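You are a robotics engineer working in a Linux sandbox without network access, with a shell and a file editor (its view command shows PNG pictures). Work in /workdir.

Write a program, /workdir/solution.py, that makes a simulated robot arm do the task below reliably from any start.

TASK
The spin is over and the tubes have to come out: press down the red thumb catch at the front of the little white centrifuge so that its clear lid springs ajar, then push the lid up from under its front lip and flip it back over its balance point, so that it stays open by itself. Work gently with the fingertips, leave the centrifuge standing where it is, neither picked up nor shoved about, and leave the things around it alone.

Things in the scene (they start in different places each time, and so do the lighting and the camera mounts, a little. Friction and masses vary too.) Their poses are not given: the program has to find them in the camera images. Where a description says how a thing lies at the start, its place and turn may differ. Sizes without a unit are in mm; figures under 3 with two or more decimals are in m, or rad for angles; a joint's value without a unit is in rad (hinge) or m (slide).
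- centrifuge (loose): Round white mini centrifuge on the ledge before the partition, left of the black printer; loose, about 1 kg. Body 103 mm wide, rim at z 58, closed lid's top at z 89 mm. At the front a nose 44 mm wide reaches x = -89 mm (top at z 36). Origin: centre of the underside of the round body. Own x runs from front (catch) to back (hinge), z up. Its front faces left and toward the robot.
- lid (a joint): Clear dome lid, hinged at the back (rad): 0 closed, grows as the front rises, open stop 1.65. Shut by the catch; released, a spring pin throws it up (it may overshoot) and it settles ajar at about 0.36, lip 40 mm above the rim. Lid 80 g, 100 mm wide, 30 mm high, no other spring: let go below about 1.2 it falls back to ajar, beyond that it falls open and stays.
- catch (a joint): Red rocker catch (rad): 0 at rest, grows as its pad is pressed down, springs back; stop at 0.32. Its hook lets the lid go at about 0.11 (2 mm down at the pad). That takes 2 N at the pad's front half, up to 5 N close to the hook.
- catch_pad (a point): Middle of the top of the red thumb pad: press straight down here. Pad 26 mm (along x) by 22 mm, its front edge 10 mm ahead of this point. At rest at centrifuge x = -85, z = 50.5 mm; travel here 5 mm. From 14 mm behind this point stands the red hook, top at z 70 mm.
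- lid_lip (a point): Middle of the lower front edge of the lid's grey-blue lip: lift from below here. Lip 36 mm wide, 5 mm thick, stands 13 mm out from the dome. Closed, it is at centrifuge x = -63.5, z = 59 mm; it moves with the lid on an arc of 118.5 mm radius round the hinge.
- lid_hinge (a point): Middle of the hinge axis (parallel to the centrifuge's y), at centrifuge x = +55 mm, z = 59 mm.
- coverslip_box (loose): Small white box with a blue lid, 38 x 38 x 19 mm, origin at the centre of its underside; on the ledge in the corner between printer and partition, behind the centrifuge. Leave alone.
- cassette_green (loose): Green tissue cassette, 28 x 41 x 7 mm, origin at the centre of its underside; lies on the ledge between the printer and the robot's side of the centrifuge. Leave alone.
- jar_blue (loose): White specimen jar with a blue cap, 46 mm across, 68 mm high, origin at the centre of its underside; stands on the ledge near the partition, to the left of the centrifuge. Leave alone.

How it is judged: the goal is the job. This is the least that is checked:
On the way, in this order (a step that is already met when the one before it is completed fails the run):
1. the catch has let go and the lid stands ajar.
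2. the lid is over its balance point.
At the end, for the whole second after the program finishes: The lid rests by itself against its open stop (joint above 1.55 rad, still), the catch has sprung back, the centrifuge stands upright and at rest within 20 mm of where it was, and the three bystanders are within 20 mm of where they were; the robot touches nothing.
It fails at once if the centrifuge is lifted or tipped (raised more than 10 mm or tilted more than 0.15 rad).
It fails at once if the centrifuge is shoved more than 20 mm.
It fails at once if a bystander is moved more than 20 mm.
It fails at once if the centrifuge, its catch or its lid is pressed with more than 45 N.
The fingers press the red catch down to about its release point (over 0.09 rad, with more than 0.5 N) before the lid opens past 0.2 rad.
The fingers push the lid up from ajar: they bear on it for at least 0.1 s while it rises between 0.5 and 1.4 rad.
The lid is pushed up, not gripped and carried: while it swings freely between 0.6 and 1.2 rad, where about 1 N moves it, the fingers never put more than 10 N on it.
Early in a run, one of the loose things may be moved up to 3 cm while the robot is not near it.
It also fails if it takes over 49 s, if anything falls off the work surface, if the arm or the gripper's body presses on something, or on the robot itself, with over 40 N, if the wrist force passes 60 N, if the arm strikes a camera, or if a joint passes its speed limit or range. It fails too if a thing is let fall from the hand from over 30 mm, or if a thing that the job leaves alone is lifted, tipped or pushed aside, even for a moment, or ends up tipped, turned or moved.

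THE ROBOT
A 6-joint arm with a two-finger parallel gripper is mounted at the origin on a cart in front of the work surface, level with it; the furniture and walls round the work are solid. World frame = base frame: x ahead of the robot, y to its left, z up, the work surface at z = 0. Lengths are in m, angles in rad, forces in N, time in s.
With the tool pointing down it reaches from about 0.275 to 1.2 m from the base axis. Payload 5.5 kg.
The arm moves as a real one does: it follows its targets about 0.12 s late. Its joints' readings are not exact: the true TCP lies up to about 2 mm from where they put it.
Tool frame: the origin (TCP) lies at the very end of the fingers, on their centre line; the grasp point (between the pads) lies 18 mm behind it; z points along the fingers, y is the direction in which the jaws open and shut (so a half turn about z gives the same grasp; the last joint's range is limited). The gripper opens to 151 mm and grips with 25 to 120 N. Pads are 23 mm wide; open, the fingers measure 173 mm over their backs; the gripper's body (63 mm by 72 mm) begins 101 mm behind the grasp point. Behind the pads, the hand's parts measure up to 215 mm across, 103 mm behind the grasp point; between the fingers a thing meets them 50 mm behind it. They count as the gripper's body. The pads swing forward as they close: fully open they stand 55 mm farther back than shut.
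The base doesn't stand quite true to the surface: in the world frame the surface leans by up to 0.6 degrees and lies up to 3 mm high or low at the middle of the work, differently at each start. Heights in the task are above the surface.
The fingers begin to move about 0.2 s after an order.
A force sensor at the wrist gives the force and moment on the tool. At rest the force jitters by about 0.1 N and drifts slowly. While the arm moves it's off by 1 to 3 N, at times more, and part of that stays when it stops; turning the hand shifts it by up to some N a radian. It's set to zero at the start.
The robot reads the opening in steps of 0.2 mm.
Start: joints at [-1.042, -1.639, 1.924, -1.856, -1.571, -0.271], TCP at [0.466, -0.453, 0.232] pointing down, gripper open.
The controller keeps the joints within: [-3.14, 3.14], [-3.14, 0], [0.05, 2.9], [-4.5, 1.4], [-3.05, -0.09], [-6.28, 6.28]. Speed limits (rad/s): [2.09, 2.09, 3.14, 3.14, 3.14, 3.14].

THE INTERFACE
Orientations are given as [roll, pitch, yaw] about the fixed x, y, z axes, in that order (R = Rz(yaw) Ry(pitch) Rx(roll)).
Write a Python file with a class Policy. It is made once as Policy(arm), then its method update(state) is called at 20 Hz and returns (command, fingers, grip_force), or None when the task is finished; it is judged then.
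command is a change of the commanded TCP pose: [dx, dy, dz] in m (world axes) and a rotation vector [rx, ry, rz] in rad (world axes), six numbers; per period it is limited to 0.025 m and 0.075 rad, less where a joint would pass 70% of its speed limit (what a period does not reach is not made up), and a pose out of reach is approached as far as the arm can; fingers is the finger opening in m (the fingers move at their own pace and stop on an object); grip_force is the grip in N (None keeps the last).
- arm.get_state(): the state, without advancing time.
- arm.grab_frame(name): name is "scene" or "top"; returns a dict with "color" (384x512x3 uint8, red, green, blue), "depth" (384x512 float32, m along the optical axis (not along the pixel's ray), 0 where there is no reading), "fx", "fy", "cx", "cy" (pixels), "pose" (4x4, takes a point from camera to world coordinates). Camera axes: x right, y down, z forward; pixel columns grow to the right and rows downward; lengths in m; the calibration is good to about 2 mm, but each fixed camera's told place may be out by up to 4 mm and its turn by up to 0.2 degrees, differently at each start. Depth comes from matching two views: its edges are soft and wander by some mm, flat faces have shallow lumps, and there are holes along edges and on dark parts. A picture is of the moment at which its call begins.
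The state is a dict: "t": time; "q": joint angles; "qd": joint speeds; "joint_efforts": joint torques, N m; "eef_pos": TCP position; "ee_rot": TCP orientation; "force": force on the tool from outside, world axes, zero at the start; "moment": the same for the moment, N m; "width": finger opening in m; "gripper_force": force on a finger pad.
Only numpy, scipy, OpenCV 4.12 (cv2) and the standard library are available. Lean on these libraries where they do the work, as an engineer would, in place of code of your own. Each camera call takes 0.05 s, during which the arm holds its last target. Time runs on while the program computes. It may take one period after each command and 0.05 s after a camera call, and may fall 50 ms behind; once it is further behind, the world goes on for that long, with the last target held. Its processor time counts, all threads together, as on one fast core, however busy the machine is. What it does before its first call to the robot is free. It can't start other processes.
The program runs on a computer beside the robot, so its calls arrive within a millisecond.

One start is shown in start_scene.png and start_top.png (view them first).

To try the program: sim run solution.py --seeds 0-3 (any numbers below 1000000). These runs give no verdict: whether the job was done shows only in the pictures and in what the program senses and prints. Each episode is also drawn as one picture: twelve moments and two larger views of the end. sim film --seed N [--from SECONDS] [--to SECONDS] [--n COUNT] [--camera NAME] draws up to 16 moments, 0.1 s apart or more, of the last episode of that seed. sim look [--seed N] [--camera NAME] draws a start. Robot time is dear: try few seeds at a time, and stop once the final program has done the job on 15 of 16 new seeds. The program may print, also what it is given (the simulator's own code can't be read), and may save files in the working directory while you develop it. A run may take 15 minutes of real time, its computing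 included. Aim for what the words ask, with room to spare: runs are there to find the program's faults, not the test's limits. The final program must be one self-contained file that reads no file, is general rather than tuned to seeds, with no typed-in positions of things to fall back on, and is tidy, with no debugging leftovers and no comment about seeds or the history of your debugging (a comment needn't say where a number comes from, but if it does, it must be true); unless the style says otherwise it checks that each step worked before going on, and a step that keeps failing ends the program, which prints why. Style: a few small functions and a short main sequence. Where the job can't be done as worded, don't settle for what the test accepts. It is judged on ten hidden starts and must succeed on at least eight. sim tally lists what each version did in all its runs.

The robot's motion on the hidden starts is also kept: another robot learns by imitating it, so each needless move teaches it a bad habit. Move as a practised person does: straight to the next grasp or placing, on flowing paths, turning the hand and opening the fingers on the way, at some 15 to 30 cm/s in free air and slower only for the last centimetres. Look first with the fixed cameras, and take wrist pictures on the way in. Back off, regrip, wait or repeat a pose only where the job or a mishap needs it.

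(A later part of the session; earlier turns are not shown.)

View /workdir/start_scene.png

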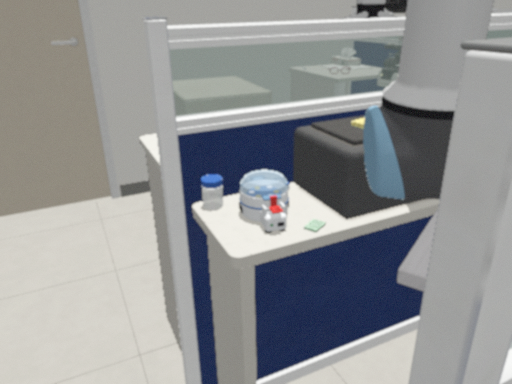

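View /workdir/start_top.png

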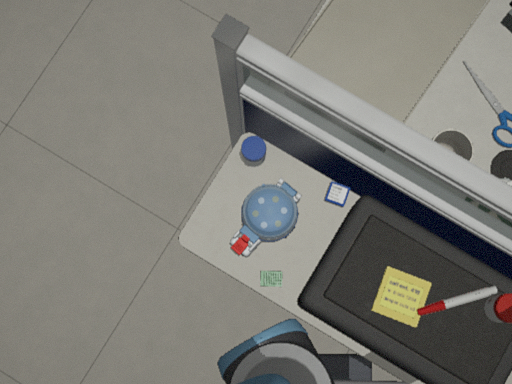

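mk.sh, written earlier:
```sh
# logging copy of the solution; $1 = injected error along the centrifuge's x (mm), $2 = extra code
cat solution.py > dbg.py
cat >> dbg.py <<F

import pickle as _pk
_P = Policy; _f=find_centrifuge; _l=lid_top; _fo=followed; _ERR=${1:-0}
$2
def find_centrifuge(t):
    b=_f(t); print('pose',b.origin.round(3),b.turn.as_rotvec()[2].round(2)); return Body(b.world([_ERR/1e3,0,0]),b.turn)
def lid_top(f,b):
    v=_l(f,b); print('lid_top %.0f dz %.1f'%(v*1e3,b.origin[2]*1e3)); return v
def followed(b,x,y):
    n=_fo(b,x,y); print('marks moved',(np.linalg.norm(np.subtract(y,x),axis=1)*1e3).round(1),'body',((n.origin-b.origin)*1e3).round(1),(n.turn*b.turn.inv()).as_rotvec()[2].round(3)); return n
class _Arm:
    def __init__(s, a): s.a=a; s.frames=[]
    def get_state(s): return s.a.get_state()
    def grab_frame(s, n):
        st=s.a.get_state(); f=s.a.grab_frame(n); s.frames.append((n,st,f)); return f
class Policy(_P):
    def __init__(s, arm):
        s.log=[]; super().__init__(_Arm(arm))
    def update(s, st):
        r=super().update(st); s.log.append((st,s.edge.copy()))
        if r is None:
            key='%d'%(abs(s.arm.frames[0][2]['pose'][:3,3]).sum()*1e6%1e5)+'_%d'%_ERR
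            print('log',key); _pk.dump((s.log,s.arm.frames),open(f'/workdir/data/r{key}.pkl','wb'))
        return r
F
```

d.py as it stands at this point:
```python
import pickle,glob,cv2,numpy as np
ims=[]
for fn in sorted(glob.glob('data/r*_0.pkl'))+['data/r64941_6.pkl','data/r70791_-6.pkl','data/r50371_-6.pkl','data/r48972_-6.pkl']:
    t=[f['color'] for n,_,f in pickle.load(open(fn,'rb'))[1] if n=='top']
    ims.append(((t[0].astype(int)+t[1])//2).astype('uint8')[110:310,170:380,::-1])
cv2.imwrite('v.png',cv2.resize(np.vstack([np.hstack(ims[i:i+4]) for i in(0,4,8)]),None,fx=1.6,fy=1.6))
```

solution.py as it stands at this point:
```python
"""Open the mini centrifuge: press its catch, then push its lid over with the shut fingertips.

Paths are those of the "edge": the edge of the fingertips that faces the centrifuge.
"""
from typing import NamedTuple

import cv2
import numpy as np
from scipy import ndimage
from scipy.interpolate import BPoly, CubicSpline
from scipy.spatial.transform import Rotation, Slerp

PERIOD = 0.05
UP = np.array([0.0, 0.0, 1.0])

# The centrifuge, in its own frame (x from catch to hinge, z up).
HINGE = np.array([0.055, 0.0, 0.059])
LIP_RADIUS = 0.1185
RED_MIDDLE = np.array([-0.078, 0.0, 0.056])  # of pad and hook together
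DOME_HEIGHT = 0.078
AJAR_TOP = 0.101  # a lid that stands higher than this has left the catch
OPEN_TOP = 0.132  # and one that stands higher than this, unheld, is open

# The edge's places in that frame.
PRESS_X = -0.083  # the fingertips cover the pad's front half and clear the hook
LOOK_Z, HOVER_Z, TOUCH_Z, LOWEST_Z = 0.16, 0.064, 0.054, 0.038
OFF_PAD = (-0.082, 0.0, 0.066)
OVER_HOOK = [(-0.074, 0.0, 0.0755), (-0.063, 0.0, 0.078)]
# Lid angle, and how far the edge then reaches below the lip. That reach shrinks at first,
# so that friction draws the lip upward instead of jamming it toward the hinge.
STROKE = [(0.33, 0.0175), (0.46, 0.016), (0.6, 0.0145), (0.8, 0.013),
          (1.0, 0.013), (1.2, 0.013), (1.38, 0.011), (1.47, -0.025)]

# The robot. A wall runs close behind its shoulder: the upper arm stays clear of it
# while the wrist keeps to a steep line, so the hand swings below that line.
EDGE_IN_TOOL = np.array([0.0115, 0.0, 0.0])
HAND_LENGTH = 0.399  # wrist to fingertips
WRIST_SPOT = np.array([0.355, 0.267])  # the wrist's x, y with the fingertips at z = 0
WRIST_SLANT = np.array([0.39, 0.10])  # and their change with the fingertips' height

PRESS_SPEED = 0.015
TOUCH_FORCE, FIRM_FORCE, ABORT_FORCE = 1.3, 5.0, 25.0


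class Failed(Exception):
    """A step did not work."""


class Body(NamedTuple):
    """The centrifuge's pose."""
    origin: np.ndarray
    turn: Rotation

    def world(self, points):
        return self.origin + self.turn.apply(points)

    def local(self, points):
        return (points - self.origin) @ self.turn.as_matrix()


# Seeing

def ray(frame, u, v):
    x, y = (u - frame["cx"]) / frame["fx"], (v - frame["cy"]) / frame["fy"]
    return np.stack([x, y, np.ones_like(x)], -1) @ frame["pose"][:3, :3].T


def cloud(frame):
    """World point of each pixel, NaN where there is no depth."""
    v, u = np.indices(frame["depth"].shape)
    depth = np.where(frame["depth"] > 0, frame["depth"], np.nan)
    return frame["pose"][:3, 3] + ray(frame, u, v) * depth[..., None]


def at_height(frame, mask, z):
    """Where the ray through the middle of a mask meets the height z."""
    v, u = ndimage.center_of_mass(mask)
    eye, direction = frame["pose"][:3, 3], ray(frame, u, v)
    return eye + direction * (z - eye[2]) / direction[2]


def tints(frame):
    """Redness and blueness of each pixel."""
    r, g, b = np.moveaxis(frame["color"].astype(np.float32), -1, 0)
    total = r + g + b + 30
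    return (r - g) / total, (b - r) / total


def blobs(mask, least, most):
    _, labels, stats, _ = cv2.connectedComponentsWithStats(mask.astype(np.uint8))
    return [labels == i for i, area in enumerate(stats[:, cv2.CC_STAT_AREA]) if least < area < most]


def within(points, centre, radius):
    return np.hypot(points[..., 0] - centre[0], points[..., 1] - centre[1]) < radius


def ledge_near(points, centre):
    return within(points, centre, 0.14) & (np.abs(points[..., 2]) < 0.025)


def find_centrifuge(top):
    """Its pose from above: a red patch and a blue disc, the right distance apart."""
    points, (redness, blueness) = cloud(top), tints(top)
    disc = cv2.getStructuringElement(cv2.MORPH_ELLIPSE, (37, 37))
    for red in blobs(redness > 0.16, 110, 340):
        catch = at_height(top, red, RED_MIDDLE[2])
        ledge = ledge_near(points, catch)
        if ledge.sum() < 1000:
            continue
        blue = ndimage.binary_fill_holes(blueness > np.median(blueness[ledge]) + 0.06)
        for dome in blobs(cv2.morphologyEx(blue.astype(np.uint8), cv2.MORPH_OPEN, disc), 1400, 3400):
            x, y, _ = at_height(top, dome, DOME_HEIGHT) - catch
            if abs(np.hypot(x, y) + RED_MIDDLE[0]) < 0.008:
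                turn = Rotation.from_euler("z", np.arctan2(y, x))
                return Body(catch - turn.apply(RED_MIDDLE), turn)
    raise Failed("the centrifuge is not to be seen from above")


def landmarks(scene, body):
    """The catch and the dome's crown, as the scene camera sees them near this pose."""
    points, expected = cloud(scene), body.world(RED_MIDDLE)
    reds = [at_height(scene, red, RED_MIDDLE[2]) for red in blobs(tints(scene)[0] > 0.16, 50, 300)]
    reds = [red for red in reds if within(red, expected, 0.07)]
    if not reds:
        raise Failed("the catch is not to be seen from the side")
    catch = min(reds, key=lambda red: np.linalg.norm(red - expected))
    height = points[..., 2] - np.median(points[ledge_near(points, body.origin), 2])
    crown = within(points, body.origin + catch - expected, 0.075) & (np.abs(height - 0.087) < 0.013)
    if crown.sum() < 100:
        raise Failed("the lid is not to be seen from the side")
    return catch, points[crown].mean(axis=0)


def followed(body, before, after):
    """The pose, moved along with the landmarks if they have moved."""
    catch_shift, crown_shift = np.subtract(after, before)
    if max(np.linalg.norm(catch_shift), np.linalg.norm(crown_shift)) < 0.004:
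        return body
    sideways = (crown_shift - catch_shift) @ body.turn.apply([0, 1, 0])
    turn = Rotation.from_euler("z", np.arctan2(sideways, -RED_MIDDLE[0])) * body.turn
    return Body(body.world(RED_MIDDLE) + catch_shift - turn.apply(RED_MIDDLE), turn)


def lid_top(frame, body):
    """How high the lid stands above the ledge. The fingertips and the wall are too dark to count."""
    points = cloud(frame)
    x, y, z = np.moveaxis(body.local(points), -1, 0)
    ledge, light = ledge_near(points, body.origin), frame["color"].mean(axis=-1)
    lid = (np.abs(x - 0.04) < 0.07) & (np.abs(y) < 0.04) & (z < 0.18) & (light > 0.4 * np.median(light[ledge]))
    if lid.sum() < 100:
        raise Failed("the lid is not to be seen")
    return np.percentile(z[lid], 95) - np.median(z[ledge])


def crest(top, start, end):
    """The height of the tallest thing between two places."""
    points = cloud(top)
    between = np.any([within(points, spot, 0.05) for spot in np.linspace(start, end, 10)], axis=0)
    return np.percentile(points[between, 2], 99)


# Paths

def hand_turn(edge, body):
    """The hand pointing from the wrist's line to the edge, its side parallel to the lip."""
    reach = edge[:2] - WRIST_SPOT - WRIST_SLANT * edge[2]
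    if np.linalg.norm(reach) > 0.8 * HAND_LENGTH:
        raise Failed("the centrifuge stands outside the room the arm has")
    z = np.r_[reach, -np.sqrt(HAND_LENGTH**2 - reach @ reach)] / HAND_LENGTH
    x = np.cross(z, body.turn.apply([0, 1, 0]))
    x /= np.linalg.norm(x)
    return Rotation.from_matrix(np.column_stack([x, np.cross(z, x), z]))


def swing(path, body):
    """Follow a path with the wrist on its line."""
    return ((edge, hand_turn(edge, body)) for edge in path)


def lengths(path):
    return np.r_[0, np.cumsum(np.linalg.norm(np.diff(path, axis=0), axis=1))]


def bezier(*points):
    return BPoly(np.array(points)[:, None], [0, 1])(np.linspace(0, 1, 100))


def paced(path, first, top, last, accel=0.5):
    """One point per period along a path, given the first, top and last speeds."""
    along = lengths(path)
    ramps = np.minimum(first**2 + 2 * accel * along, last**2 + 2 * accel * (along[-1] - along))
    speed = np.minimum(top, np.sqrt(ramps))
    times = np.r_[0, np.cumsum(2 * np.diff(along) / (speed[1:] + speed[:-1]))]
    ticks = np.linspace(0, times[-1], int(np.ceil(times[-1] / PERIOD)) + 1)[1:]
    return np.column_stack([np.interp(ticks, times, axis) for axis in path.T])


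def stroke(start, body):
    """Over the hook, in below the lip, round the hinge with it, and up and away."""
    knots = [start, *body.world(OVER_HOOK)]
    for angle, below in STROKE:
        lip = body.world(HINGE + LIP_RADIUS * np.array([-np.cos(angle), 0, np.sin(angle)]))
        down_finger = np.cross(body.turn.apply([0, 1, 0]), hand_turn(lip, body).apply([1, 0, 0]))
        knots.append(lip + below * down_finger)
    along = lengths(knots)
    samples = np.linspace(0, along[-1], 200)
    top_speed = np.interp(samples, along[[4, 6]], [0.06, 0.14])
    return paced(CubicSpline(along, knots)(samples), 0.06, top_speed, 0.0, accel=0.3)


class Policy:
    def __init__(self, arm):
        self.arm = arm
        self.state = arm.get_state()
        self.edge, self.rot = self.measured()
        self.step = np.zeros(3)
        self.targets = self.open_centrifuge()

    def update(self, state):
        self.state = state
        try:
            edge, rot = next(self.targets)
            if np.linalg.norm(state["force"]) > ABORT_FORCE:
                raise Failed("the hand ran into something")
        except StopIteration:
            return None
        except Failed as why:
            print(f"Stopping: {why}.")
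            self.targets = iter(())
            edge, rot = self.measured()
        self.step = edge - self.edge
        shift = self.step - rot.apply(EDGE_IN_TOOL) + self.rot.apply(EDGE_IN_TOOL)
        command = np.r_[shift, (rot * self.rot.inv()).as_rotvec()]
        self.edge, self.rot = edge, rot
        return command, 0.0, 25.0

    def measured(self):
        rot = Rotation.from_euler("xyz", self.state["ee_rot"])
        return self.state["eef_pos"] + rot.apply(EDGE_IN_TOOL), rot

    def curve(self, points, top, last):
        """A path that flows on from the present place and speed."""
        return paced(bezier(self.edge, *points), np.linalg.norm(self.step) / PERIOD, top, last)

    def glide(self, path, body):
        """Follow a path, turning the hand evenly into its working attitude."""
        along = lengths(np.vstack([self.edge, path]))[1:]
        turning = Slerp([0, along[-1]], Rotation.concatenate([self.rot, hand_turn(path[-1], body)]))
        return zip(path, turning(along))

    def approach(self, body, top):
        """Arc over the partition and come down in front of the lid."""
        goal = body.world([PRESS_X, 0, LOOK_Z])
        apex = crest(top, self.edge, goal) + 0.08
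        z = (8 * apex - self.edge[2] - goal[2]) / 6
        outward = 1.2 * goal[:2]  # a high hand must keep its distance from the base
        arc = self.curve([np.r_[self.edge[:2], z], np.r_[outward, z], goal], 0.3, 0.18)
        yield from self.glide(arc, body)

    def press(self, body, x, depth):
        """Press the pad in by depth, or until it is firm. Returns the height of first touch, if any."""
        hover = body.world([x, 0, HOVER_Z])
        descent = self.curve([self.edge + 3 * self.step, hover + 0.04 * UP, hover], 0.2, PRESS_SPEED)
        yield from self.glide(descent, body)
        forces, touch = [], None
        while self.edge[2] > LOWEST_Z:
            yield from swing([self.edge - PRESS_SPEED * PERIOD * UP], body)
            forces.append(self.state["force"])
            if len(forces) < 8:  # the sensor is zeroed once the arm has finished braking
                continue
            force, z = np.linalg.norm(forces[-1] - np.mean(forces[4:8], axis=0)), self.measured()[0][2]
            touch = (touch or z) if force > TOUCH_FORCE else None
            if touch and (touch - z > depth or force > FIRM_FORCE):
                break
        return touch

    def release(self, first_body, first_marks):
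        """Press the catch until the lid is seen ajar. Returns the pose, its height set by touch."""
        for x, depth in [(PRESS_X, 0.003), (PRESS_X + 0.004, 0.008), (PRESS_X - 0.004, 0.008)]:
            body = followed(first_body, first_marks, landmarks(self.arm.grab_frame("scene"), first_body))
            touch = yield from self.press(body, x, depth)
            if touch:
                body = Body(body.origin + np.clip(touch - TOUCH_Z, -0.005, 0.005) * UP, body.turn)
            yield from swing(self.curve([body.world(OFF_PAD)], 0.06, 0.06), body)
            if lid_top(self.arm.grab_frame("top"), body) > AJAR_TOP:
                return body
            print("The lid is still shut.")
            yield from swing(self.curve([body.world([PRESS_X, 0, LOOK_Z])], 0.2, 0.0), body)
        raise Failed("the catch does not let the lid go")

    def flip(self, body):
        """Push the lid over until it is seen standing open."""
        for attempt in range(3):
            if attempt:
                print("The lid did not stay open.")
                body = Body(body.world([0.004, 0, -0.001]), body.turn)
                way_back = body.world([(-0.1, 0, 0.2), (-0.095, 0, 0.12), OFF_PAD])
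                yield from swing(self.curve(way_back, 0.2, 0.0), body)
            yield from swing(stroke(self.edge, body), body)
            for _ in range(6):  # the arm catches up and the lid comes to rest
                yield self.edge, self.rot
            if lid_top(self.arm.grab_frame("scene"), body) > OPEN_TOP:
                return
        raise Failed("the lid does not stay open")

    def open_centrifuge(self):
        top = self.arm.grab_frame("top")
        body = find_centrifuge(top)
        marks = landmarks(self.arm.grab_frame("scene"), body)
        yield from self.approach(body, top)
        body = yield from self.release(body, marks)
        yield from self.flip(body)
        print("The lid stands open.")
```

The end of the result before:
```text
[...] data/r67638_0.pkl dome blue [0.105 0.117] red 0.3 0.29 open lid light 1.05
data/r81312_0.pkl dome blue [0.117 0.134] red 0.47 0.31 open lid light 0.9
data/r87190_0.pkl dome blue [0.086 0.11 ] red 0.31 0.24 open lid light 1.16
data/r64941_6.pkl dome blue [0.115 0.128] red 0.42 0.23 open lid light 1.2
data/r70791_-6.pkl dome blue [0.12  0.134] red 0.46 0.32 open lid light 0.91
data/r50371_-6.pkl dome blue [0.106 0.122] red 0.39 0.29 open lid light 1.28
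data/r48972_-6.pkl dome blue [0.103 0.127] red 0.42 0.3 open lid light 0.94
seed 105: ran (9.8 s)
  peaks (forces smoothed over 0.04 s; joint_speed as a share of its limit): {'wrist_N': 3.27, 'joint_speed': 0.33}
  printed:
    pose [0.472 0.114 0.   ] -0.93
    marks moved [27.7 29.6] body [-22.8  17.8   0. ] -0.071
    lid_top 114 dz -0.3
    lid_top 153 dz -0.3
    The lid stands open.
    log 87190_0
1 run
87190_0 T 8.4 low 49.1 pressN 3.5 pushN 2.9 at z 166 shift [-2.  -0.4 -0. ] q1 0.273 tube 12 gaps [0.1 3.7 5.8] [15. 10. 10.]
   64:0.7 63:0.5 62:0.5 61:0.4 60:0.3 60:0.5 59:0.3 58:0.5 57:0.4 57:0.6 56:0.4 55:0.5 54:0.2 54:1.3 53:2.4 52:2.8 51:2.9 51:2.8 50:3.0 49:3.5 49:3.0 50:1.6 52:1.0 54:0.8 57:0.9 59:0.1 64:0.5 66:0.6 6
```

```bash
cd /workdir; cp solution.py old.py; python3 - <<'E'
s=open('solution.py').read()
s=s.replace("> 0.16,","> RED_TINT,").replace("+ 0.06)\n","+ BLUE_TINT)\n").replace("PRESS_SPEED = 0.015","RED_TINT, BLUE_TINT = 0.13, 0.05  # least redness of the catch, and blueness of the lid over the ledge's\nPRESS_SPEED = 0.015")
open('solution.py','w').write(s)
import pickle,glob,numpy as np,solution as S,old as O
np.set_printoptions(precision=1,suppress=True)
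for fn in sorted(glob.glob('data/r*_0.pkl'))+['data/r64941_6.pkl','data/r70791_-6.pkl','data/r50371_-6.pkl','data/r48972_-6.pkl']:
    fr=pickle.load(open(fn,'rb'))[1];a,b=O.find_centrifuge(fr[0][2]),S.find_centrifuge(fr[0][2])
    print(a.local(b.world(S.RED_MIDDLE))*1e3,'%.3f'%(a.turn*b.turn.inv()).magnitude(),np.linalg.norm(np.subtract(S.landmarks(fr[1][2],b),S.landmarks(fr[2][2],b)),axis=1)*1e3)
E
cat solution.py
```

```text
[-78.  -0.  56.] 0.004 [0.1 0.5]
[-77.9  -0.2  56. ] 0.039 [0.5 0.5]
[-77.8  -0.   56. ] 0.000 [0.5 1.1]
[-77.8   0.2  56. ] 0.006 [0.4 0.1]
[-78.1  -0.1  56. ] 0.030 [0.  0.6]
[-77.9  -0.1  56. ] 0.003 [0.1 0.9]
[-78.1   0.1  56. ] 0.047 [0.  1.8]
[-78.1   0.2  56. ] 0.040 [0.7 0.6]
[-78.1   0.1  56. ] 0.009 [0.8 1.2]
[-78.   0.  56.] 0.035 [0.  1.5]
[-78.1   0.1  56. ] 0.003 [0.4 1.4]
[-78.1   0.   56. ] 0.009 [0.4 1.6]
"""Open the mini centrifuge: press its catch, then push its lid over with the shut fingertips.

Paths are those of the "edge": the edge of the fingertips that faces the centrifuge.
"""
from typing import NamedTuple

import cv2
import numpy as np
from scipy import ndimage
from scipy.interpolate import BPoly, CubicSpline
from scipy.spatial.transform import Rotation, Slerp

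PERIOD = 0.05
UP = np.array([0.0, 0.0, 1.0])

# The centrifuge, in its own frame (x from catch to hinge, z up).
HINGE = np.array([0.055, 0.0, 0.059])
LIP_RADIUS = 0.1185
RED_MIDDLE = np.array([-0.078, 0.0, 0.056])  # of pad and hook together
DOME_HEIGHT = 0.078
AJAR_TOP = 0.101  # a lid that stands higher than this has left the catch
OPEN_TOP = 0.132  # and one that stands higher than this, unheld, is open

# The edge's places in that frame.
PRESS_X = -0.083  # the fingertips cover the pad's front half and clear the hook
LOOK_Z, HOVER_Z, TOUCH_Z, LOWEST_Z = 0.16, 0.064, 0.054, 0.038
OFF_PAD = (-0.082, 0.0, 0.066)
OVER_HOOK = [(-0.074, 0.0, 0.0755), (-0.063, 0.0, 0.078)]
# Lid angle, and how far the edge then reaches below the lip. That reach shrinks at first,
# so that friction draws the lip upward instead of jamming it toward the hinge.
STROKE = [(0.33, 0.0175), (0.46, 0.016), (0.6, 0.0145), (0.8, 0.013),
          (1.0, 0.013), (1.2, 0.013), (1.38, 0.011), (1.47, -0.025)]

# The robot. A wall runs close behind its shoulder: the upper arm stays clear of it
# while the wrist keeps to a steep line, so the hand swings below that line.
EDGE_IN_TOOL = np.array([0.0115, 0.0, 0.0])
HAND_LENGTH = 0.399  # wrist to fingertips
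WRIST_SPOT = np.array([0.355, 0.267])  # the wrist's x, y with the fingertips at z = 0
WRIST_SLANT = np.array([0.39, 0.10])  # and their change with the fingertips' height

RED_TINT, BLUE_TINT = 0.13, 0.05  # least redness of the catch, and blueness of the lid over the ledge's
PRESS_SPEED = 0.015
TOUCH_FORCE, FIRM_FORCE, ABORT_FORCE = 1.3, 5.0, 25.0


class Failed(Exception):
    """A step did not work."""


class Body(NamedTuple):
    """The centrifuge's pose."""
    origin: np.ndarray
    turn: Rotation

    def world(self, points):
        return self.origin + self.turn.apply(points)

    def local(self, points):
        return (points - self.origin) @ self.turn.as_matrix()


# Seeing

def ray(frame, u, v):
    x, y = (u - frame["cx"]) / frame["fx"], (v - frame["cy"]) / frame["fy"]
    return np.stack([x, y, np.ones_like(x)], -1) @ frame["pose"][:3, :3].T


def cloud(frame):
    """World point of each pixel, NaN where there is no depth."""
    v, u = np.indices(frame["depth"].shape)
    depth = np.where(frame["depth"] > 0, frame["depth"], np.nan)
    return frame["pose"][:3, 3] + ray(frame, u, v) * depth[..., None]


def at_height(frame, mask, z):
    """Where the ray through the middle of a mask meets the height z."""
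    v, u = ndimage.center_of_mass(mask)
    eye, direction = frame["pose"][:3, 3], ray(frame, u, v)
    return eye + direction * (z - eye[2]) / direction[2]


def tints(frame):
    """Redness and blueness of each pixel."""
    r, g, b = np.moveaxis(frame["color"].astype(np.float32), -1, 0)
    total = r + g + b + 30
    return (r - g) / total, (b - r) / total


def blobs(mask, least, most):
    _, labels, stats, _ = cv2.connectedComponentsWithStats(mask.astype(np.uint8))
    return [labels == i for i, area in enumerate(stats[:, cv2.CC_STAT_AREA]) if least < area < most]


def within(points, centre, radius):
    return np.hypot(points[..., 0] - centre[0], points[..., 1] - centre[1]) < radius


def ledge_near(points, centre):
    return within(points, centre, 0.14) & (np.abs(points[..., 2]) < 0.025)


def find_centrifuge(top):
    """Its pose from above: a red patch and a blue disc, the right distance apart."""
    points, (redness, blueness) = cloud(top), tints(top)
    disc = cv2.getStructuringElement(cv2.MORPH_ELLIPSE, (37, 37))
    for red in blobs(redness > RED_TINT, 110, 340):
        catch = at_height(top, red, RED_MIDDLE[2])
        ledge = ledge_near(points, catch)
        if ledge.sum() < 1000:
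            continue
        blue = ndimage.binary_fill_holes(blueness > np.median(blueness[ledge]) + BLUE_TINT)
        for dome in blobs(cv2.morphologyEx(blue.astype(np.uint8), cv2.MORPH_OPEN, disc), 1400, 3400):
            x, y, _ = at_height(top, dome, DOME_HEIGHT) - catch
            if abs(np.hypot(x, y) + RED_MIDDLE[0]) < 0.008:
                turn = Rotation.from_euler("z", np.arctan2(y, x))
                return Body(catch - turn.apply(RED_MIDDLE), turn)
    raise Failed("the centrifuge is not to be seen from above")


def landmarks(scene, body):
    """The catch and the dome's crown, as the scene camera sees them near this pose."""
    points, expected = cloud(scene), body.world(RED_MIDDLE)
    reds = [at_height(scene, red, RED_MIDDLE[2]) for red in blobs(tints(scene)[0] > RED_TINT, 50, 300)]
    reds = [red for red in reds if within(red, expected, 0.07)]
    if not reds:
        raise Failed("the catch is not to be seen from the side")
    catch = min(reds, key=lambda red: np.linalg.norm(red - expected))
    height = points[..., 2] - np.median(points[ledge_near(points, body.origin), 2])
    crown = within(points, body.origin + catch - expected, 0.075) & (np.abs(height - 0.087) < 0.013)
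    if crown.sum() < 100:
        raise Failed("the lid is not to be seen from the side")
    return catch, points[crown].mean(axis=0)


def followed(body, before, after):
    """The pose, moved along with the landmarks if they have moved."""
    catch_shift, crown_shift = np.subtract(after, before)
    if max(np.linalg.norm(catch_shift), np.linalg.norm(crown_shift)) < 0.004:
        return body
    sideways = (crown_shift - catch_shift) @ body.turn.apply([0, 1, 0])
    turn = Rotation.from_euler("z", np.arctan2(sideways, -RED_MIDDLE[0])) * body.turn
    return Body(body.world(RED_MIDDLE) + catch_shift - turn.apply(RED_MIDDLE), turn)


def lid_top(frame, body):
    """How high the lid stands above the ledge. The fingertips and the wall are too dark to count."""
    points = cloud(frame)
    x, y, z = np.moveaxis(body.local(points), -1, 0)
    ledge, light = ledge_near(points, body.origin), frame["color"].mean(axis=-1)
    lid = (np.abs(x - 0.04) < 0.07) & (np.abs(y) < 0.04) & (z < 0.18) & (light > 0.4 * np.median(light[ledge]))
    if lid.sum() < 100:
        raise Failed("the lid is not to be seen")
    return np.percentile(z[lid], 95) - np.median(z[ledge])


def crest(top, start, end):
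    """The height of the tallest thing between two places."""
    points = cloud(top)
    between = np.any([within(points, spot, 0.05) for spot in np.linspace(start, end, 10)], axis=0)
    return np.percentile(points[between, 2], 99)


# Paths

def hand_turn(edge, body):
    """The hand pointing from the wrist's line to the edge, its side parallel to the lip."""
    reach = edge[:2] - WRIST_SPOT - WRIST_SLANT * edge[2]
    if np.linalg.norm(reach) > 0.8 * HAND_LENGTH:
        raise Failed("the centrifuge stands outside the room the arm has")
    z = np.r_[reach, -np.sqrt(HAND_LENGTH**2 - reach @ reach)] / HAND_LENGTH
    x = np.cross(z, body.turn.apply([0, 1, 0]))
    x /= np.linalg.norm(x)
    return Rotation.from_matrix(np.column_stack([x, np.cross(z, x), z]))


def swing(path, body):
    """Follow a path with the wrist on its line."""
    return ((edge, hand_turn(edge, body)) for edge in path)


def lengths(path):
    return np.r_[0, np.cumsum(np.linalg.norm(np.diff(path, axis=0), axis=1))]


def bezier(*points):
    return BPoly(np.array(points)[:, None], [0, 1])(np.linspace(0, 1, 100))


def paced(path, first, top, last, accel=0.5):
    """One point per period along a path, given the first, top and last speeds."""
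    along = lengths(path)
    ramps = np.minimum(first**2 + 2 * accel * along, last**2 + 2 * accel * (along[-1] - along))
    speed = np.minimum(top, np.sqrt(ramps))
    times = np.r_[0, np.cumsum(2 * np.diff(along) / (speed[1:] + speed[:-1]))]
    ticks = np.linspace(0, times[-1], int(np.ceil(times[-1] / PERIOD)) + 1)[1:]
    return np.column_stack([np.interp(ticks, times, axis) for axis in path.T])


def stroke(start, body):
    """Over the hook, in below the lip, round the hinge with it, and up and away."""
    knots = [start, *body.world(OVER_HOOK)]
    for angle, below in STROKE:
        lip = body.world(HINGE + LIP_RADIUS * np.array([-np.cos(angle), 0, np.sin(angle)]))
        down_finger = np.cross(body.turn.apply([0, 1, 0]), hand_turn(lip, body).apply([1, 0, 0]))
        knots.append(lip + below * down_finger)
    along = lengths(knots)
    samples = np.linspace(0, along[-1], 200)
    top_speed = np.interp(samples, along[[4, 6]], [0.06, 0.14])
    return paced(CubicSpline(along, knots)(samples), 0.06, top_speed, 0.0, accel=0.3)


class Policy:
    def __init__(self, arm):
        self.arm = arm
        self.state = arm.get_state()
        self.edge, self.rot = self.measured()
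        self.step = np.zeros(3)
        self.targets = self.open_centrifuge()

    def update(self, state):
        self.state = state
        try:
            edge, rot = next(self.targets)
            if np.linalg.norm(state["force"]) > ABORT_FORCE:
                raise Failed("the hand ran into something")
        except StopIteration:
            return None
        except Failed as why:
            print(f"Stopping: {why}.")
            self.targets = iter(())
            edge, rot = self.measured()
        self.step = edge - self.edge
        shift = self.step - rot.apply(EDGE_IN_TOOL) + self.rot.apply(EDGE_IN_TOOL)
        command = np.r_[shift, (rot * self.rot.inv()).as_rotvec()]
        self.edge, self.rot = edge, rot
        return command, 0.0, 25.0

    def measured(self):
        rot = Rotation.from_euler("xyz", self.state["ee_rot"])
        return self.state["eef_pos"] + rot.apply(EDGE_IN_TOOL), rot

    def curve(self, points, top, last):
        """A path that flows on from the present place and speed."""
        return paced(bezier(self.edge, *points), np.linalg.norm(self.step) / PERIOD, top, last)

    def glide(self, path, body):
        """Follow a path, turning the hand evenly into its working attitude."""
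        along = lengths(np.vstack([self.edge, path]))[1:]
        turning = Slerp([0, along[-1]], Rotation.concatenate([self.rot, hand_turn(path[-1], body)]))
        return zip(path, turning(along))

    def approach(self, body, top):
        """Arc over the partition and come down in front of the lid."""
        goal = body.world([PRESS_X, 0, LOOK_Z])
        apex = crest(top, self.edge, goal) + 0.08
        z = (8 * apex - self.edge[2] - goal[2]) / 6
        outward = 1.2 * goal[:2]  # a high hand must keep its distance from the base
        arc = self.curve([np.r_[self.edge[:2], z], np.r_[outward, z], goal], 0.3, 0.18)
        yield from self.glide(arc, body)

    def press(self, body, x, depth):
        """Press the pad in by depth, or until it is firm. Returns the height of first touch, if any."""
        hover = body.world([x, 0, HOVER_Z])
        descent = self.curve([self.edge + 3 * self.step, hover + 0.04 * UP, hover], 0.2, PRESS_SPEED)
        yield from self.glide(descent, body)
        forces, touch = [], None
        while self.edge[2] > LOWEST_Z:
            yield from swing([self.edge - PRESS_SPEED * PERIOD * UP], body)
            forces.append(self.state["force"])
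            if len(forces) < 8:  # the sensor is zeroed once the arm has finished braking
                continue
            force, z = np.linalg.norm(forces[-1] - np.mean(forces[4:8], axis=0)), self.measured()[0][2]
            touch = (touch or z) if force > TOUCH_FORCE else None
            if touch and (touch - z > depth or force > FIRM_FORCE):
                break
        return touch

    def release(self, first_body, first_marks):
        """Press the catch until the lid is seen ajar. Returns the pose, its height set by touch."""
        for x, depth in [(PRESS_X, 0.003), (PRESS_X + 0.004, 0.008), (PRESS_X - 0.004, 0.008)]:
            body = followed(first_body, first_marks, landmarks(self.arm.grab_frame("scene"), first_body))
            touch = yield from self.press(body, x, depth)
            if touch:
                body = Body(body.origin + np.clip(touch - TOUCH_Z, -0.005, 0.005) * UP, body.turn)
            yield from swing(self.curve([body.world(OFF_PAD)], 0.06, 0.06), body)
            if lid_top(self.arm.grab_frame("top"), body) > AJAR_TOP:
                return body
            print("The lid is still shut.")
            yield from swing(self.curve([body.world([PRESS_X, 0, LOOK_Z])], 0.2, 0.0), body)
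        raise Failed("the catch does not let the lid go")

    def flip(self, body):
        """Push the lid over until it is seen standing open."""
        for attempt in range(3):
            if attempt:
                print("The lid did not stay open.")
                body = Body(body.world([0.004, 0, -0.001]), body.turn)
                way_back = body.world([(-0.1, 0, 0.2), (-0.095, 0, 0.12), OFF_PAD])
                yield from swing(self.curve(way_back, 0.2, 0.0), body)
            yield from swing(stroke(self.edge, body), body)
            for _ in range(6):  # the arm catches up and the lid comes to rest
                yield self.edge, self.rot
            if lid_top(self.arm.grab_frame("scene"), body) > OPEN_TOP:
                return
        raise Failed("the lid does not stay open")

    def open_centrifuge(self):
        top = self.arm.grab_frame("top")
        body = find_centrifuge(top)
        marks = landmarks(self.arm.grab_frame("scene"), body)
        yield from self.approach(body, top)
        body = yield from self.release(body, marks)
        yield from self.flip(body)
        print("The lid stands open.")
```

```bash
cd /workdir; cat > m2.py <<'E'
import pickle,glob,cv2,numpy as np,solution as S
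from scipy import ndimage
disc = cv2.getStructuringElement(cv2.MORPH_ELLIPSE, (37, 37))
for fn in sorted(glob.glob('data/r*_0.pkl'))+['data/r64941_6.pkl','data/r70791_-6.pkl','data/r50371_-6.pkl','data/r48972_-6.pkl']:
    f=pickle.load(open(fn,'rb'))[1][0][2];b=S.find_centrifuge(f);P=S.cloud(f);bl=S.tints(f)[1];base=np.median(bl[S.ledge_near(P,b.origin)]);o=[]
    for th in(.03,.04,.05,.06,.07,.08):
        m=cv2.morphologyEx(ndimage.binary_fill_holes(bl>base+th).astype('uint8'),cv2.MORPH_OPEN,disc)
        c=[(b.local(S.at_height(f,d,.078))*1e3,d.sum()) for d in S.blobs(m,1000,5000)]
        c=min(c,key=lambda a:np.hypot(*a[0][:2]));o.append('%5.1f %5.1f %4d'%(c[0][0],c[0][1],c[1]))
    print(' | '.join(o), '| d=%.1f'%(1e3*np.hypot(*(b.local(S.at_height(f,[d for d in S.blobs(cv2.morphologyEx(ndimage.binary_fill_holes(bl>base+.05).astype('uint8'),cv2.MORPH_OPEN,disc),1400,3400) if S.within(S.at_height(f,d,.078),b.origin,.02)][0],.078))-S.RED_MIDDLE)[:2])))
E
python3 m2.py
```

```text
 -0.0  -3.2 2660 |  -0.2  -3.2 2634 |   0.3   0.0 2392 |   1.1   0.3 2292 |   1.2   0.7 2221 |   1.4  -1.6 1921 | d=78.3
 -2.8   0.2 2599 |  -3.0   0.2 2575 |  -2.9   0.0 2560 |  -1.5   3.2 2277 |  -0.5   3.9 2115 |  -1.5   1.7 1894 | d=75.1
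 -3.8   0.0 2604 |  -3.7   0.0 2571 |  -3.6  -0.0 2563 |  -4.0  -0.0 2500 |  -0.8   2.9 2156 |  -1.6   1.8 1905 | d=74.4
 -1.5  -3.7 2589 |  -0.4  -0.4 2307 |  -0.2  -0.0 2227 |  -0.3   0.3 2151 |  -0.1  -1.6 1881 |  -0.9  -2.1 1767 | d=77.8
 -3.0   0.0 2557 |  -3.4   0.1 2517 |  -3.3   0.0 2504 |  -0.7   2.4 2197 |   0.3   2.5 2070 |  -1.4   1.5 1839 | d=74.7
 -0.8  -3.2 2591 |  -0.9  -3.2 2553 |   0.0  -0.0 2319 |   0.4  -0.1 2235 |   1.4  -0.0 2044 |   0.4  -1.0 1841 | d=78.0
 -3.0   0.2 2690 |  -3.2  -0.1 2654 |  -3.0  -0.0 2621 |  -1.9   3.5 2328 |  -0.8   4.0 2199 |  -1.8   1.6 1904 | d=75.0
 -2.0   0.2 2596 |  -1.9   0.1 2529 |  -2.1  -0.0 2519 |  -0.2   2.9 2271 |  -0.4   3.4 2198 |  -0.1   2.3 1926 | d=75.9
 -0.8  -2.8 2680 |  -0.7  -2.8 2657 |   0.1   0.0 2415 |  -0.1   0.6 2365 |   0.8   1.1 2223 |  -0.1  -0.8 1935 | d=78.1
 -3.5   0.3 2703 |  -3.4   0.0 2654 |  -3.6   0.0 2639 |  -0.8   2.8 2311 |   0.5   3.1 2177 |  -1.4   1.7 1913 | d=74.4
 -2.7   0.2 2576 |  -2.5   0.1 2545 |  -2.4  -0.0 2529 |  -3.0   0.1 2475 |  -0.7   2.7 2210 |  -0.3   2.2 2014 | d=75.6
 -1.3  -2.9 2545 |  -1.5  -2.9 2495 |  -0.1   0.0 2285 |  -0.1   0.7 2213 |  -0.4   0.6 2080 |  -0.3  -1.1 1857 | d=77.9
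```

```bash
cd /workdir; python3 - <<'E'
s=open('solution.py').read()
s=s.replace("""        blue = ndimage.binary_fill_holes(blueness > np.median(blueness[ledge]) + BLUE_TINT)
""","""        blue = blueness > np.median(blueness[ledge]) + BLUE_TINT
        blue = ndimage.binary_opening(blue, np.ones((3, 3)))  # drops the stripe round the body
        blue = ndimage.binary_fill_holes(blue)
""").replace("np.ones((3, 3))","np.ones((3, 3))")
open('solution.py','w').write(s)
E
sed -i 's/binary_fill_holes(bl>base+th)/binary_fill_holes(ndimage.binary_opening(bl>base+th,np.ones((3,3))))/; s/binary_fill_holes(bl>base+.05)/binary_fill_holes(ndimage.binary_opening(bl>base+.05,np.ones((3,3))))/' m2.py; python3 m2.py
```

```text
 -0.1  -0.3 2474 |   0.6  -0.0 2417 |   0.4   0.0 2383 |   1.1   0.3 2292 |   2.8   0.1 2131 |   1.4  -1.6 1921 | d=78.4
 -1.9  -0.7 2464 |  -1.7  -0.5 2399 |  -1.2   0.0 2339 |  -0.8   0.2 2245 |  -0.8   0.2 2045 |  -1.5  -1.3 1894 | d=76.8
 -2.2  -0.4 2446 |  -2.1   0.0 2384 |  -1.3  -0.0 2311 |  -1.4   0.2 2255 |  -1.1   0.3 2133 |  -1.9  -0.9 1889 | d=76.7
 -0.5  -0.8 2383 |  -0.4  -0.4 2307 |  -0.2  -0.0 2227 |  -0.2   0.3 2145 |  -0.3  -1.9 1867 |  -0.9  -2.1 1767 | d=77.8
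 -1.6  -0.4 2417 |  -1.5  -0.3 2360 |  -0.7  -0.0 2264 |  -0.9   0.3 2180 |  -0.1  -0.5 2014 |  -1.4  -0.9 1837 | d=77.3
 -0.6  -0.7 2442 |  -0.2  -0.4 2368 |   0.0  -0.0 2319 |   0.4  -0.1 2235 |   0.8  -1.1 1959 |   0.4  -1.0 1841 | d=78.0
 -1.3  -0.8 2514 |  -1.9  -0.5 2437 |  -1.6   0.0 2383 |  -1.9   0.2 2318 |  -1.7  -1.2 2055 |  -1.8  -1.7 1904 | d=76.4
 -0.9  -0.3 2412 |  -0.6  -0.4 2351 |  -0.6  -0.0 2305 |  -0.4  -0.0 2255 |  -0.0   0.3 2162 |  -0.4  -1.2 1896 | d=77.4
 -0.5  -0.8 2552 |   0.2  -0.2 2448 |  -0.1  -0.0 2401 |  -0.2   0.5 2358 |   0.6   0.6 2202 |  -0.1  -1.0 1933 | d=77.9
 -1.0  -0.4 2498 |  -0.7  -0.1 2397 |  -0.9  -0.0 2381 |  -0.7   0.3 2311 |   0.7  -0.3 2109 |  -1.4  -0.9 1913 | d=77.1
 -2.0  -1.1 2493 |  -1.4  -0.5 2415 |  -1.2   0.0 2347 |  -1.6   0.2 2288 |  -0.4   0.1 2199 |  -1.2  -1.4 1930 | d=76.8
 -0.9  -0.2 2378 |  -0.4  -0.2 2307 |  -0.1   0.0 2285 |  -0.1   0.7 2213 |  -0.2   0.5 2054 |  -0.2  -1.1 1854 | d=77.9
```

```bash
cd /workdir; sh mk.sh 0;  sim run dbg.py --seeds 200-207| grep -v -e drawn -e printed | sed 's/(forces.*limit)//'; python3 an.py $(ls -t data | head -8 | sed 's/^r//;s/.pkl//')
```

View /workdir/v.png

```text
seed 200: ran (9.8 s)
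  peaks : {'wrist_N': 3.34, 'joint_speed': 0.33}
    pose [0.466 0.104 0.   ] -1.27
    marks moved [0.5 1.5] body [0. 0. 0.] 0.0
    lid_top 111 dz -0.2
    lid_top 155 dz -0.2
    The lid stands open.
    log 38870_0
seed 201: ran (10.15 s)
  peaks : {'wrist_N': 3.02, 'joint_speed': 0.33}
    pose [0.455 0.135 0.   ] -0.87
    marks moved [0.2 1.1] body [0. 0. 0.] 0.0
    lid_top 112 dz -5.0
    lid_top 154 dz -5.0
    The lid stands open.
    log 51850_0
seed 202: ran (10.15 s)
  peaks : {'wrist_N': 4.95, 'joint_speed': 0.32}
    pose [0.462 0.153 0.   ] -0.86
    marks moved [0.  1.2] body [0. 0. 0.] 0.0
    lid_top 113 dz -4.7
    lid_top 160 dz -4.7
    The lid stands open.
    log 75043_0
seed 203: ran (10.05 s)
  peaks : {'wrist_N': 3.85, 'joint_speed': 0.32}
    pose [0.431 0.142 0.   ] -1.1
    marks moved [0.  0.9] body [0. 0. 0.] 0.0
    lid_top 114 dz -2.5
    lid_top 150 dz -2.5
    The lid stands open.
    log 47377_0
seed 204: ran (9.8 s)
  peaks : {'wrist_N': 3.19, 'joint_speed': 0.33}
    pose [0.44  0.122 0.   ] -1.21
    marks moved [0.1 0.5] body [0. 0. 0.] 0.0
    lid_top 112 dz 0.5
    lid_top 155 dz 0.5
    The lid stands open.
    log 15725_0
seed 205: ran (9.9 s)
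  peaks : {'wrist_N': 3.58, 'joint_speed': 0.34}
    pose [0.456 0.099 0.   ] -1.29
    marks moved [0.1 2.3] body [0. 0. 0.] 0.0
    lid_top 111 dz -1.7
    lid_top 152 dz -1.7
    The lid stands open.
    log 16562_0
seed 206: ran (10.1 s)
  peaks : {'wrist_N': 3.16, 'joint_speed': 0.33}
    pose [0.457 0.121 0.   ] -1.13
    marks moved [0.2 1.6] body [0. 0. 0.] 0.0
    lid_top 110 dz -4.8
    lid_top 157 dz -4.8
    The lid stands open.
    log 63388_0
seed 207: ran (9.75 s)
  peaks : {'wrist_N': 3.1, 'joint_speed': 0.33}
    pose [0.452 0.117 0.   ] -0.92
    marks moved [0.3 1. ] body [0. 0. 0.] 0.0
    lid_top 116 dz 0.5
    lid_top 156 dz 0.5
    The lid stands open.
    log 39620_0
8 run
39620_0 T 8.4 low 50.5 pressN 3.6 pushN 2.0 at z 146 shift [ 0.3 -0.1  0. ] q1 0.267 tube 11 gaps [0.1 3.8 5.8] [15. 10. 10.]
63388_0 T 8.8 low 45.3 pressN 3.2 pushN 2.3 at z 158 shift [0.7 0.1 0. ] q1 0.269 tube 12 gaps [0.1 3.8 6.2] [15. 10. 10.]
16562_0 T 8.6 low 48.3 pressN 3.9 pushN 2.3 at z 162 shift [-0.5  0.   0. ] q1 0.269 tube 13 gaps [0.1 3.7 5.9] [15. 10. 10.]
15725_0 T 8.4 low 49.9 pressN 3.3 pushN 2.3 at z 167 shift [ 0.1 -0.1  0. ] q1 0.269 tube 12 gaps [0.1 3.8 5.8] [15. 10. 10.]
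47377_0 T 8.7 low 46.9 pressN 4.1 pushN 5.5 at z 121 shift [-0.6  0.3  0. ] q1 0.269 tube 11 gaps [0.1 3.8 6.1] [15. 10. 10.]
38870_0 T 8.4 low 49.8 pressN 3.3 pushN 3.3 at z 167 shift [-1.3 -0.4  0. ] q1 0.269 tube 14 gaps [0.1 3.7 5.8] [15. 10. 10.]
51850_0 T 8.8 low 44.6 pressN 3.3 pushN 2.1 at z 158 shift [-0.9 -0.1  0. ] q1 0.267 tube 11 gaps [0.1 3.8 6.2] [15. 10. 10.]
75043_0 T 8.8 low 45.3 pressN 5.6 pushN 4.1 at z 79 shift [-0.6  0.2  0. ] q1 0.267 tube 11 gaps [0.1 3.8 6.2] [15. 10. 10.]
```

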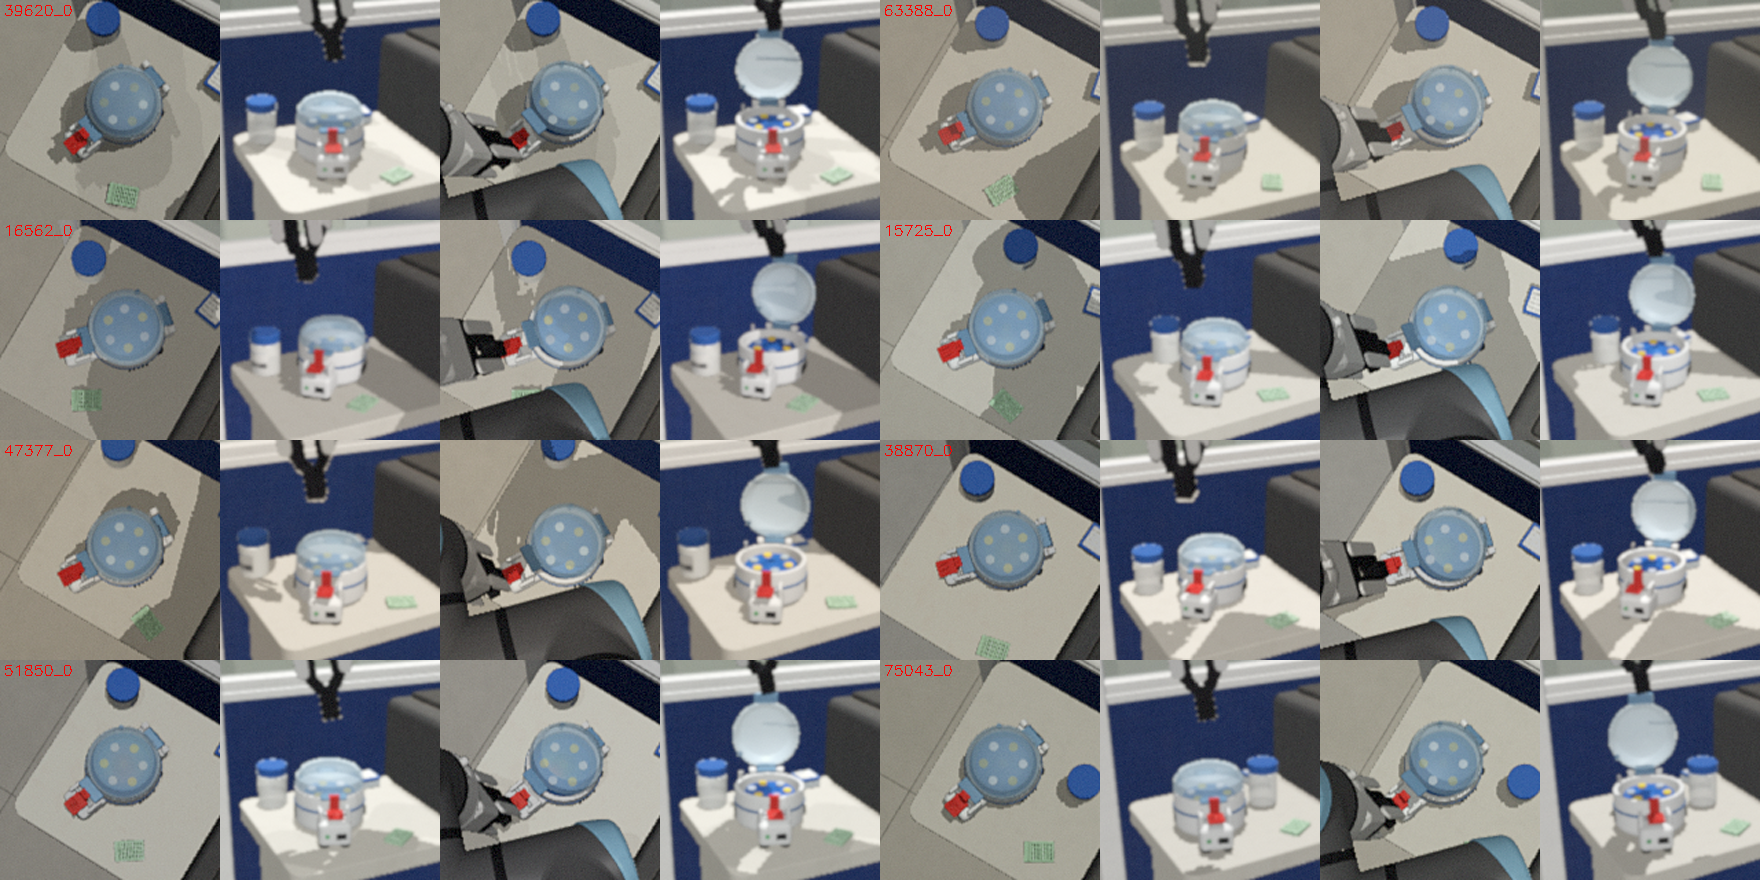

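```bash
cd /workdir; sim run solution.py --seeds 208-215 > out.txt; grep -v -e drawn -e printed out.txt | sed 's/(forces.*limit)//'; python3 - <<'E'
import re,cv2,numpy as np
ims=[]
for f in re.findall(r'picture: (\S+)',open('out.txt').read()):
    im=cv2.imread(f); a=cv2.resize(im[20:200,60:240],(300,300),interpolation=cv2.INTER_CUBIC)
    ims.append(np.hstack([a,cv2.resize(im[675+30:675+360,600+130:600+460],(300,300)),im[760:1060,150:450]]))
cv2.imwrite('v.png',np.vstack([np.hstack(ims[i:i+2]) for i in range(0,8,2)]))
E
sim tally
```

View /workdir/v.png

```text
seed 208: ran (9.7 s)
  peaks : {'wrist_N': 3.08, 'joint_speed': 0.34}
    The lid stands open.
seed 209: ran (9.8 s)
  peaks : {'wrist_N': 2.91, 'joint_speed': 0.34}
    The lid stands open.
seed 210: ran (10.05 s)
  peaks : {'wrist_N': 5.74, 'joint_speed': 0.33}
    The lid stands open.
seed 211: ran (10.0 s)
  peaks : {'wrist_N': 4.47, 'joint_speed': 0.32}
    The lid stands open.
seed 212: ran (9.75 s)
  peaks : {'wrist_N': 3.17, 'joint_speed': 0.33}
    The lid stands open.
seed 213: ran (9.95 s)
  peaks : {'wrist_N': 3.49, 'joint_speed': 0.33}
    The lid stands open.
seed 214: ran (9.95 s)
  peaks : {'wrist_N': 4.33, 'joint_speed': 0.32}
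    The lid stands open.
seed 215: ran (9.8 s)
  peaks : {'wrist_N': 3.71, 'joint_speed': 0.34}
    The lid stands open.
8 run
versions 1-1: 4 runs
version 2, dbg.py: 1 runs, on seeds 0; peak wrist force 29 N, highest fall 0 mm, largest shift of a thing to be left alone 2 mm
version 3, dbg.py: 2 runs, on seeds 0-1; peak wrist force 15 N, highest fall 0 mm, largest shift of a thing to be left alone 1 mm
version 4, dbg.py: 3 runs, on seeds 0-1,3; peak wrist force 4 N, highest fall 0 mm, largest shift of a thing to be left alone 3 mm
version 5, dbg.py: 1 runs, on seeds 0; peak wrist force 4 N, highest fall 0 mm, largest shift of a thing to be left alone 4 mm
version 6, dbg.py: 1 runs, on seeds 3; peak wrist force 4 N, highest fall 0 mm, largest shift of a thing to be left alone 7 mm
version 7, dbg.py: 1 runs, on seeds 2; peak wrist force 4 N, highest fall 0 mm, largest shift of a thing to be left alone 1 mm
version 8, dbg.py: 1 runs, on seeds 0; peak wrist force 6 N, highest fall 0 mm, largest shift of a thing to be left alone 0 mm
version 9, dbg.py: 1 runs, on seeds 0; peak wrist force 6 N, highest fall 0 mm, largest shift of a thing to be left alone 4 mm
version 10, dbg.py: 8 runs, on seeds 100-107; peak wrist force 5 N, highest fall 0 mm, largest shift of a thing to be left alone 2 mm
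version 11, dbg.py: 1 runs, on seeds 105; peak wrist force 3 N, highest fall 0 mm, largest shift of a thing to be left alone 0 mm
version 12, dbg.py: 8 runs, on seeds 200-207; peak wrist force 5 N, highest fall 0 mm, largest shift of a thing to be left alone 1 mm
version 13, solution.py as it stands: 8 runs, on seeds 208-215; peak wrist force 6 N, highest fall 0 mm, largest shift of a thing to be left alone 2 mm
```

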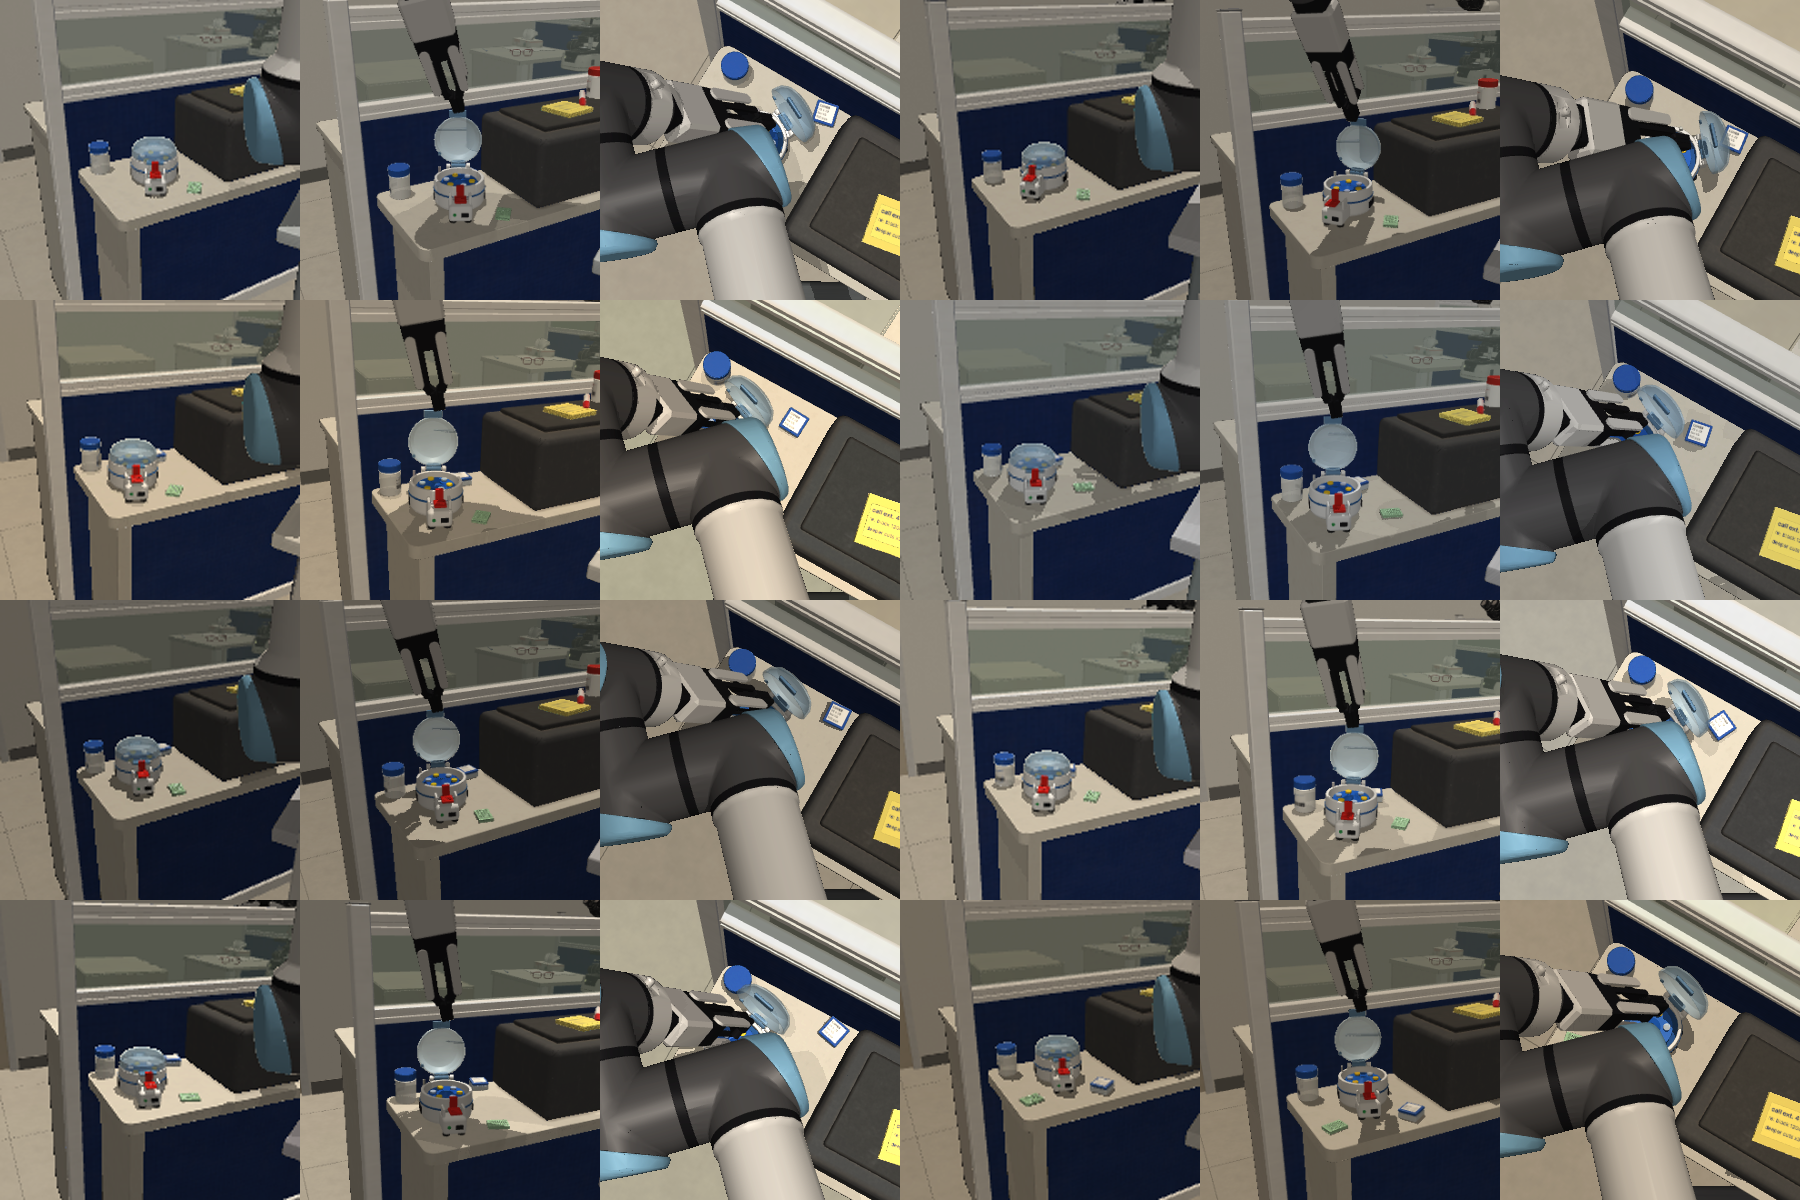

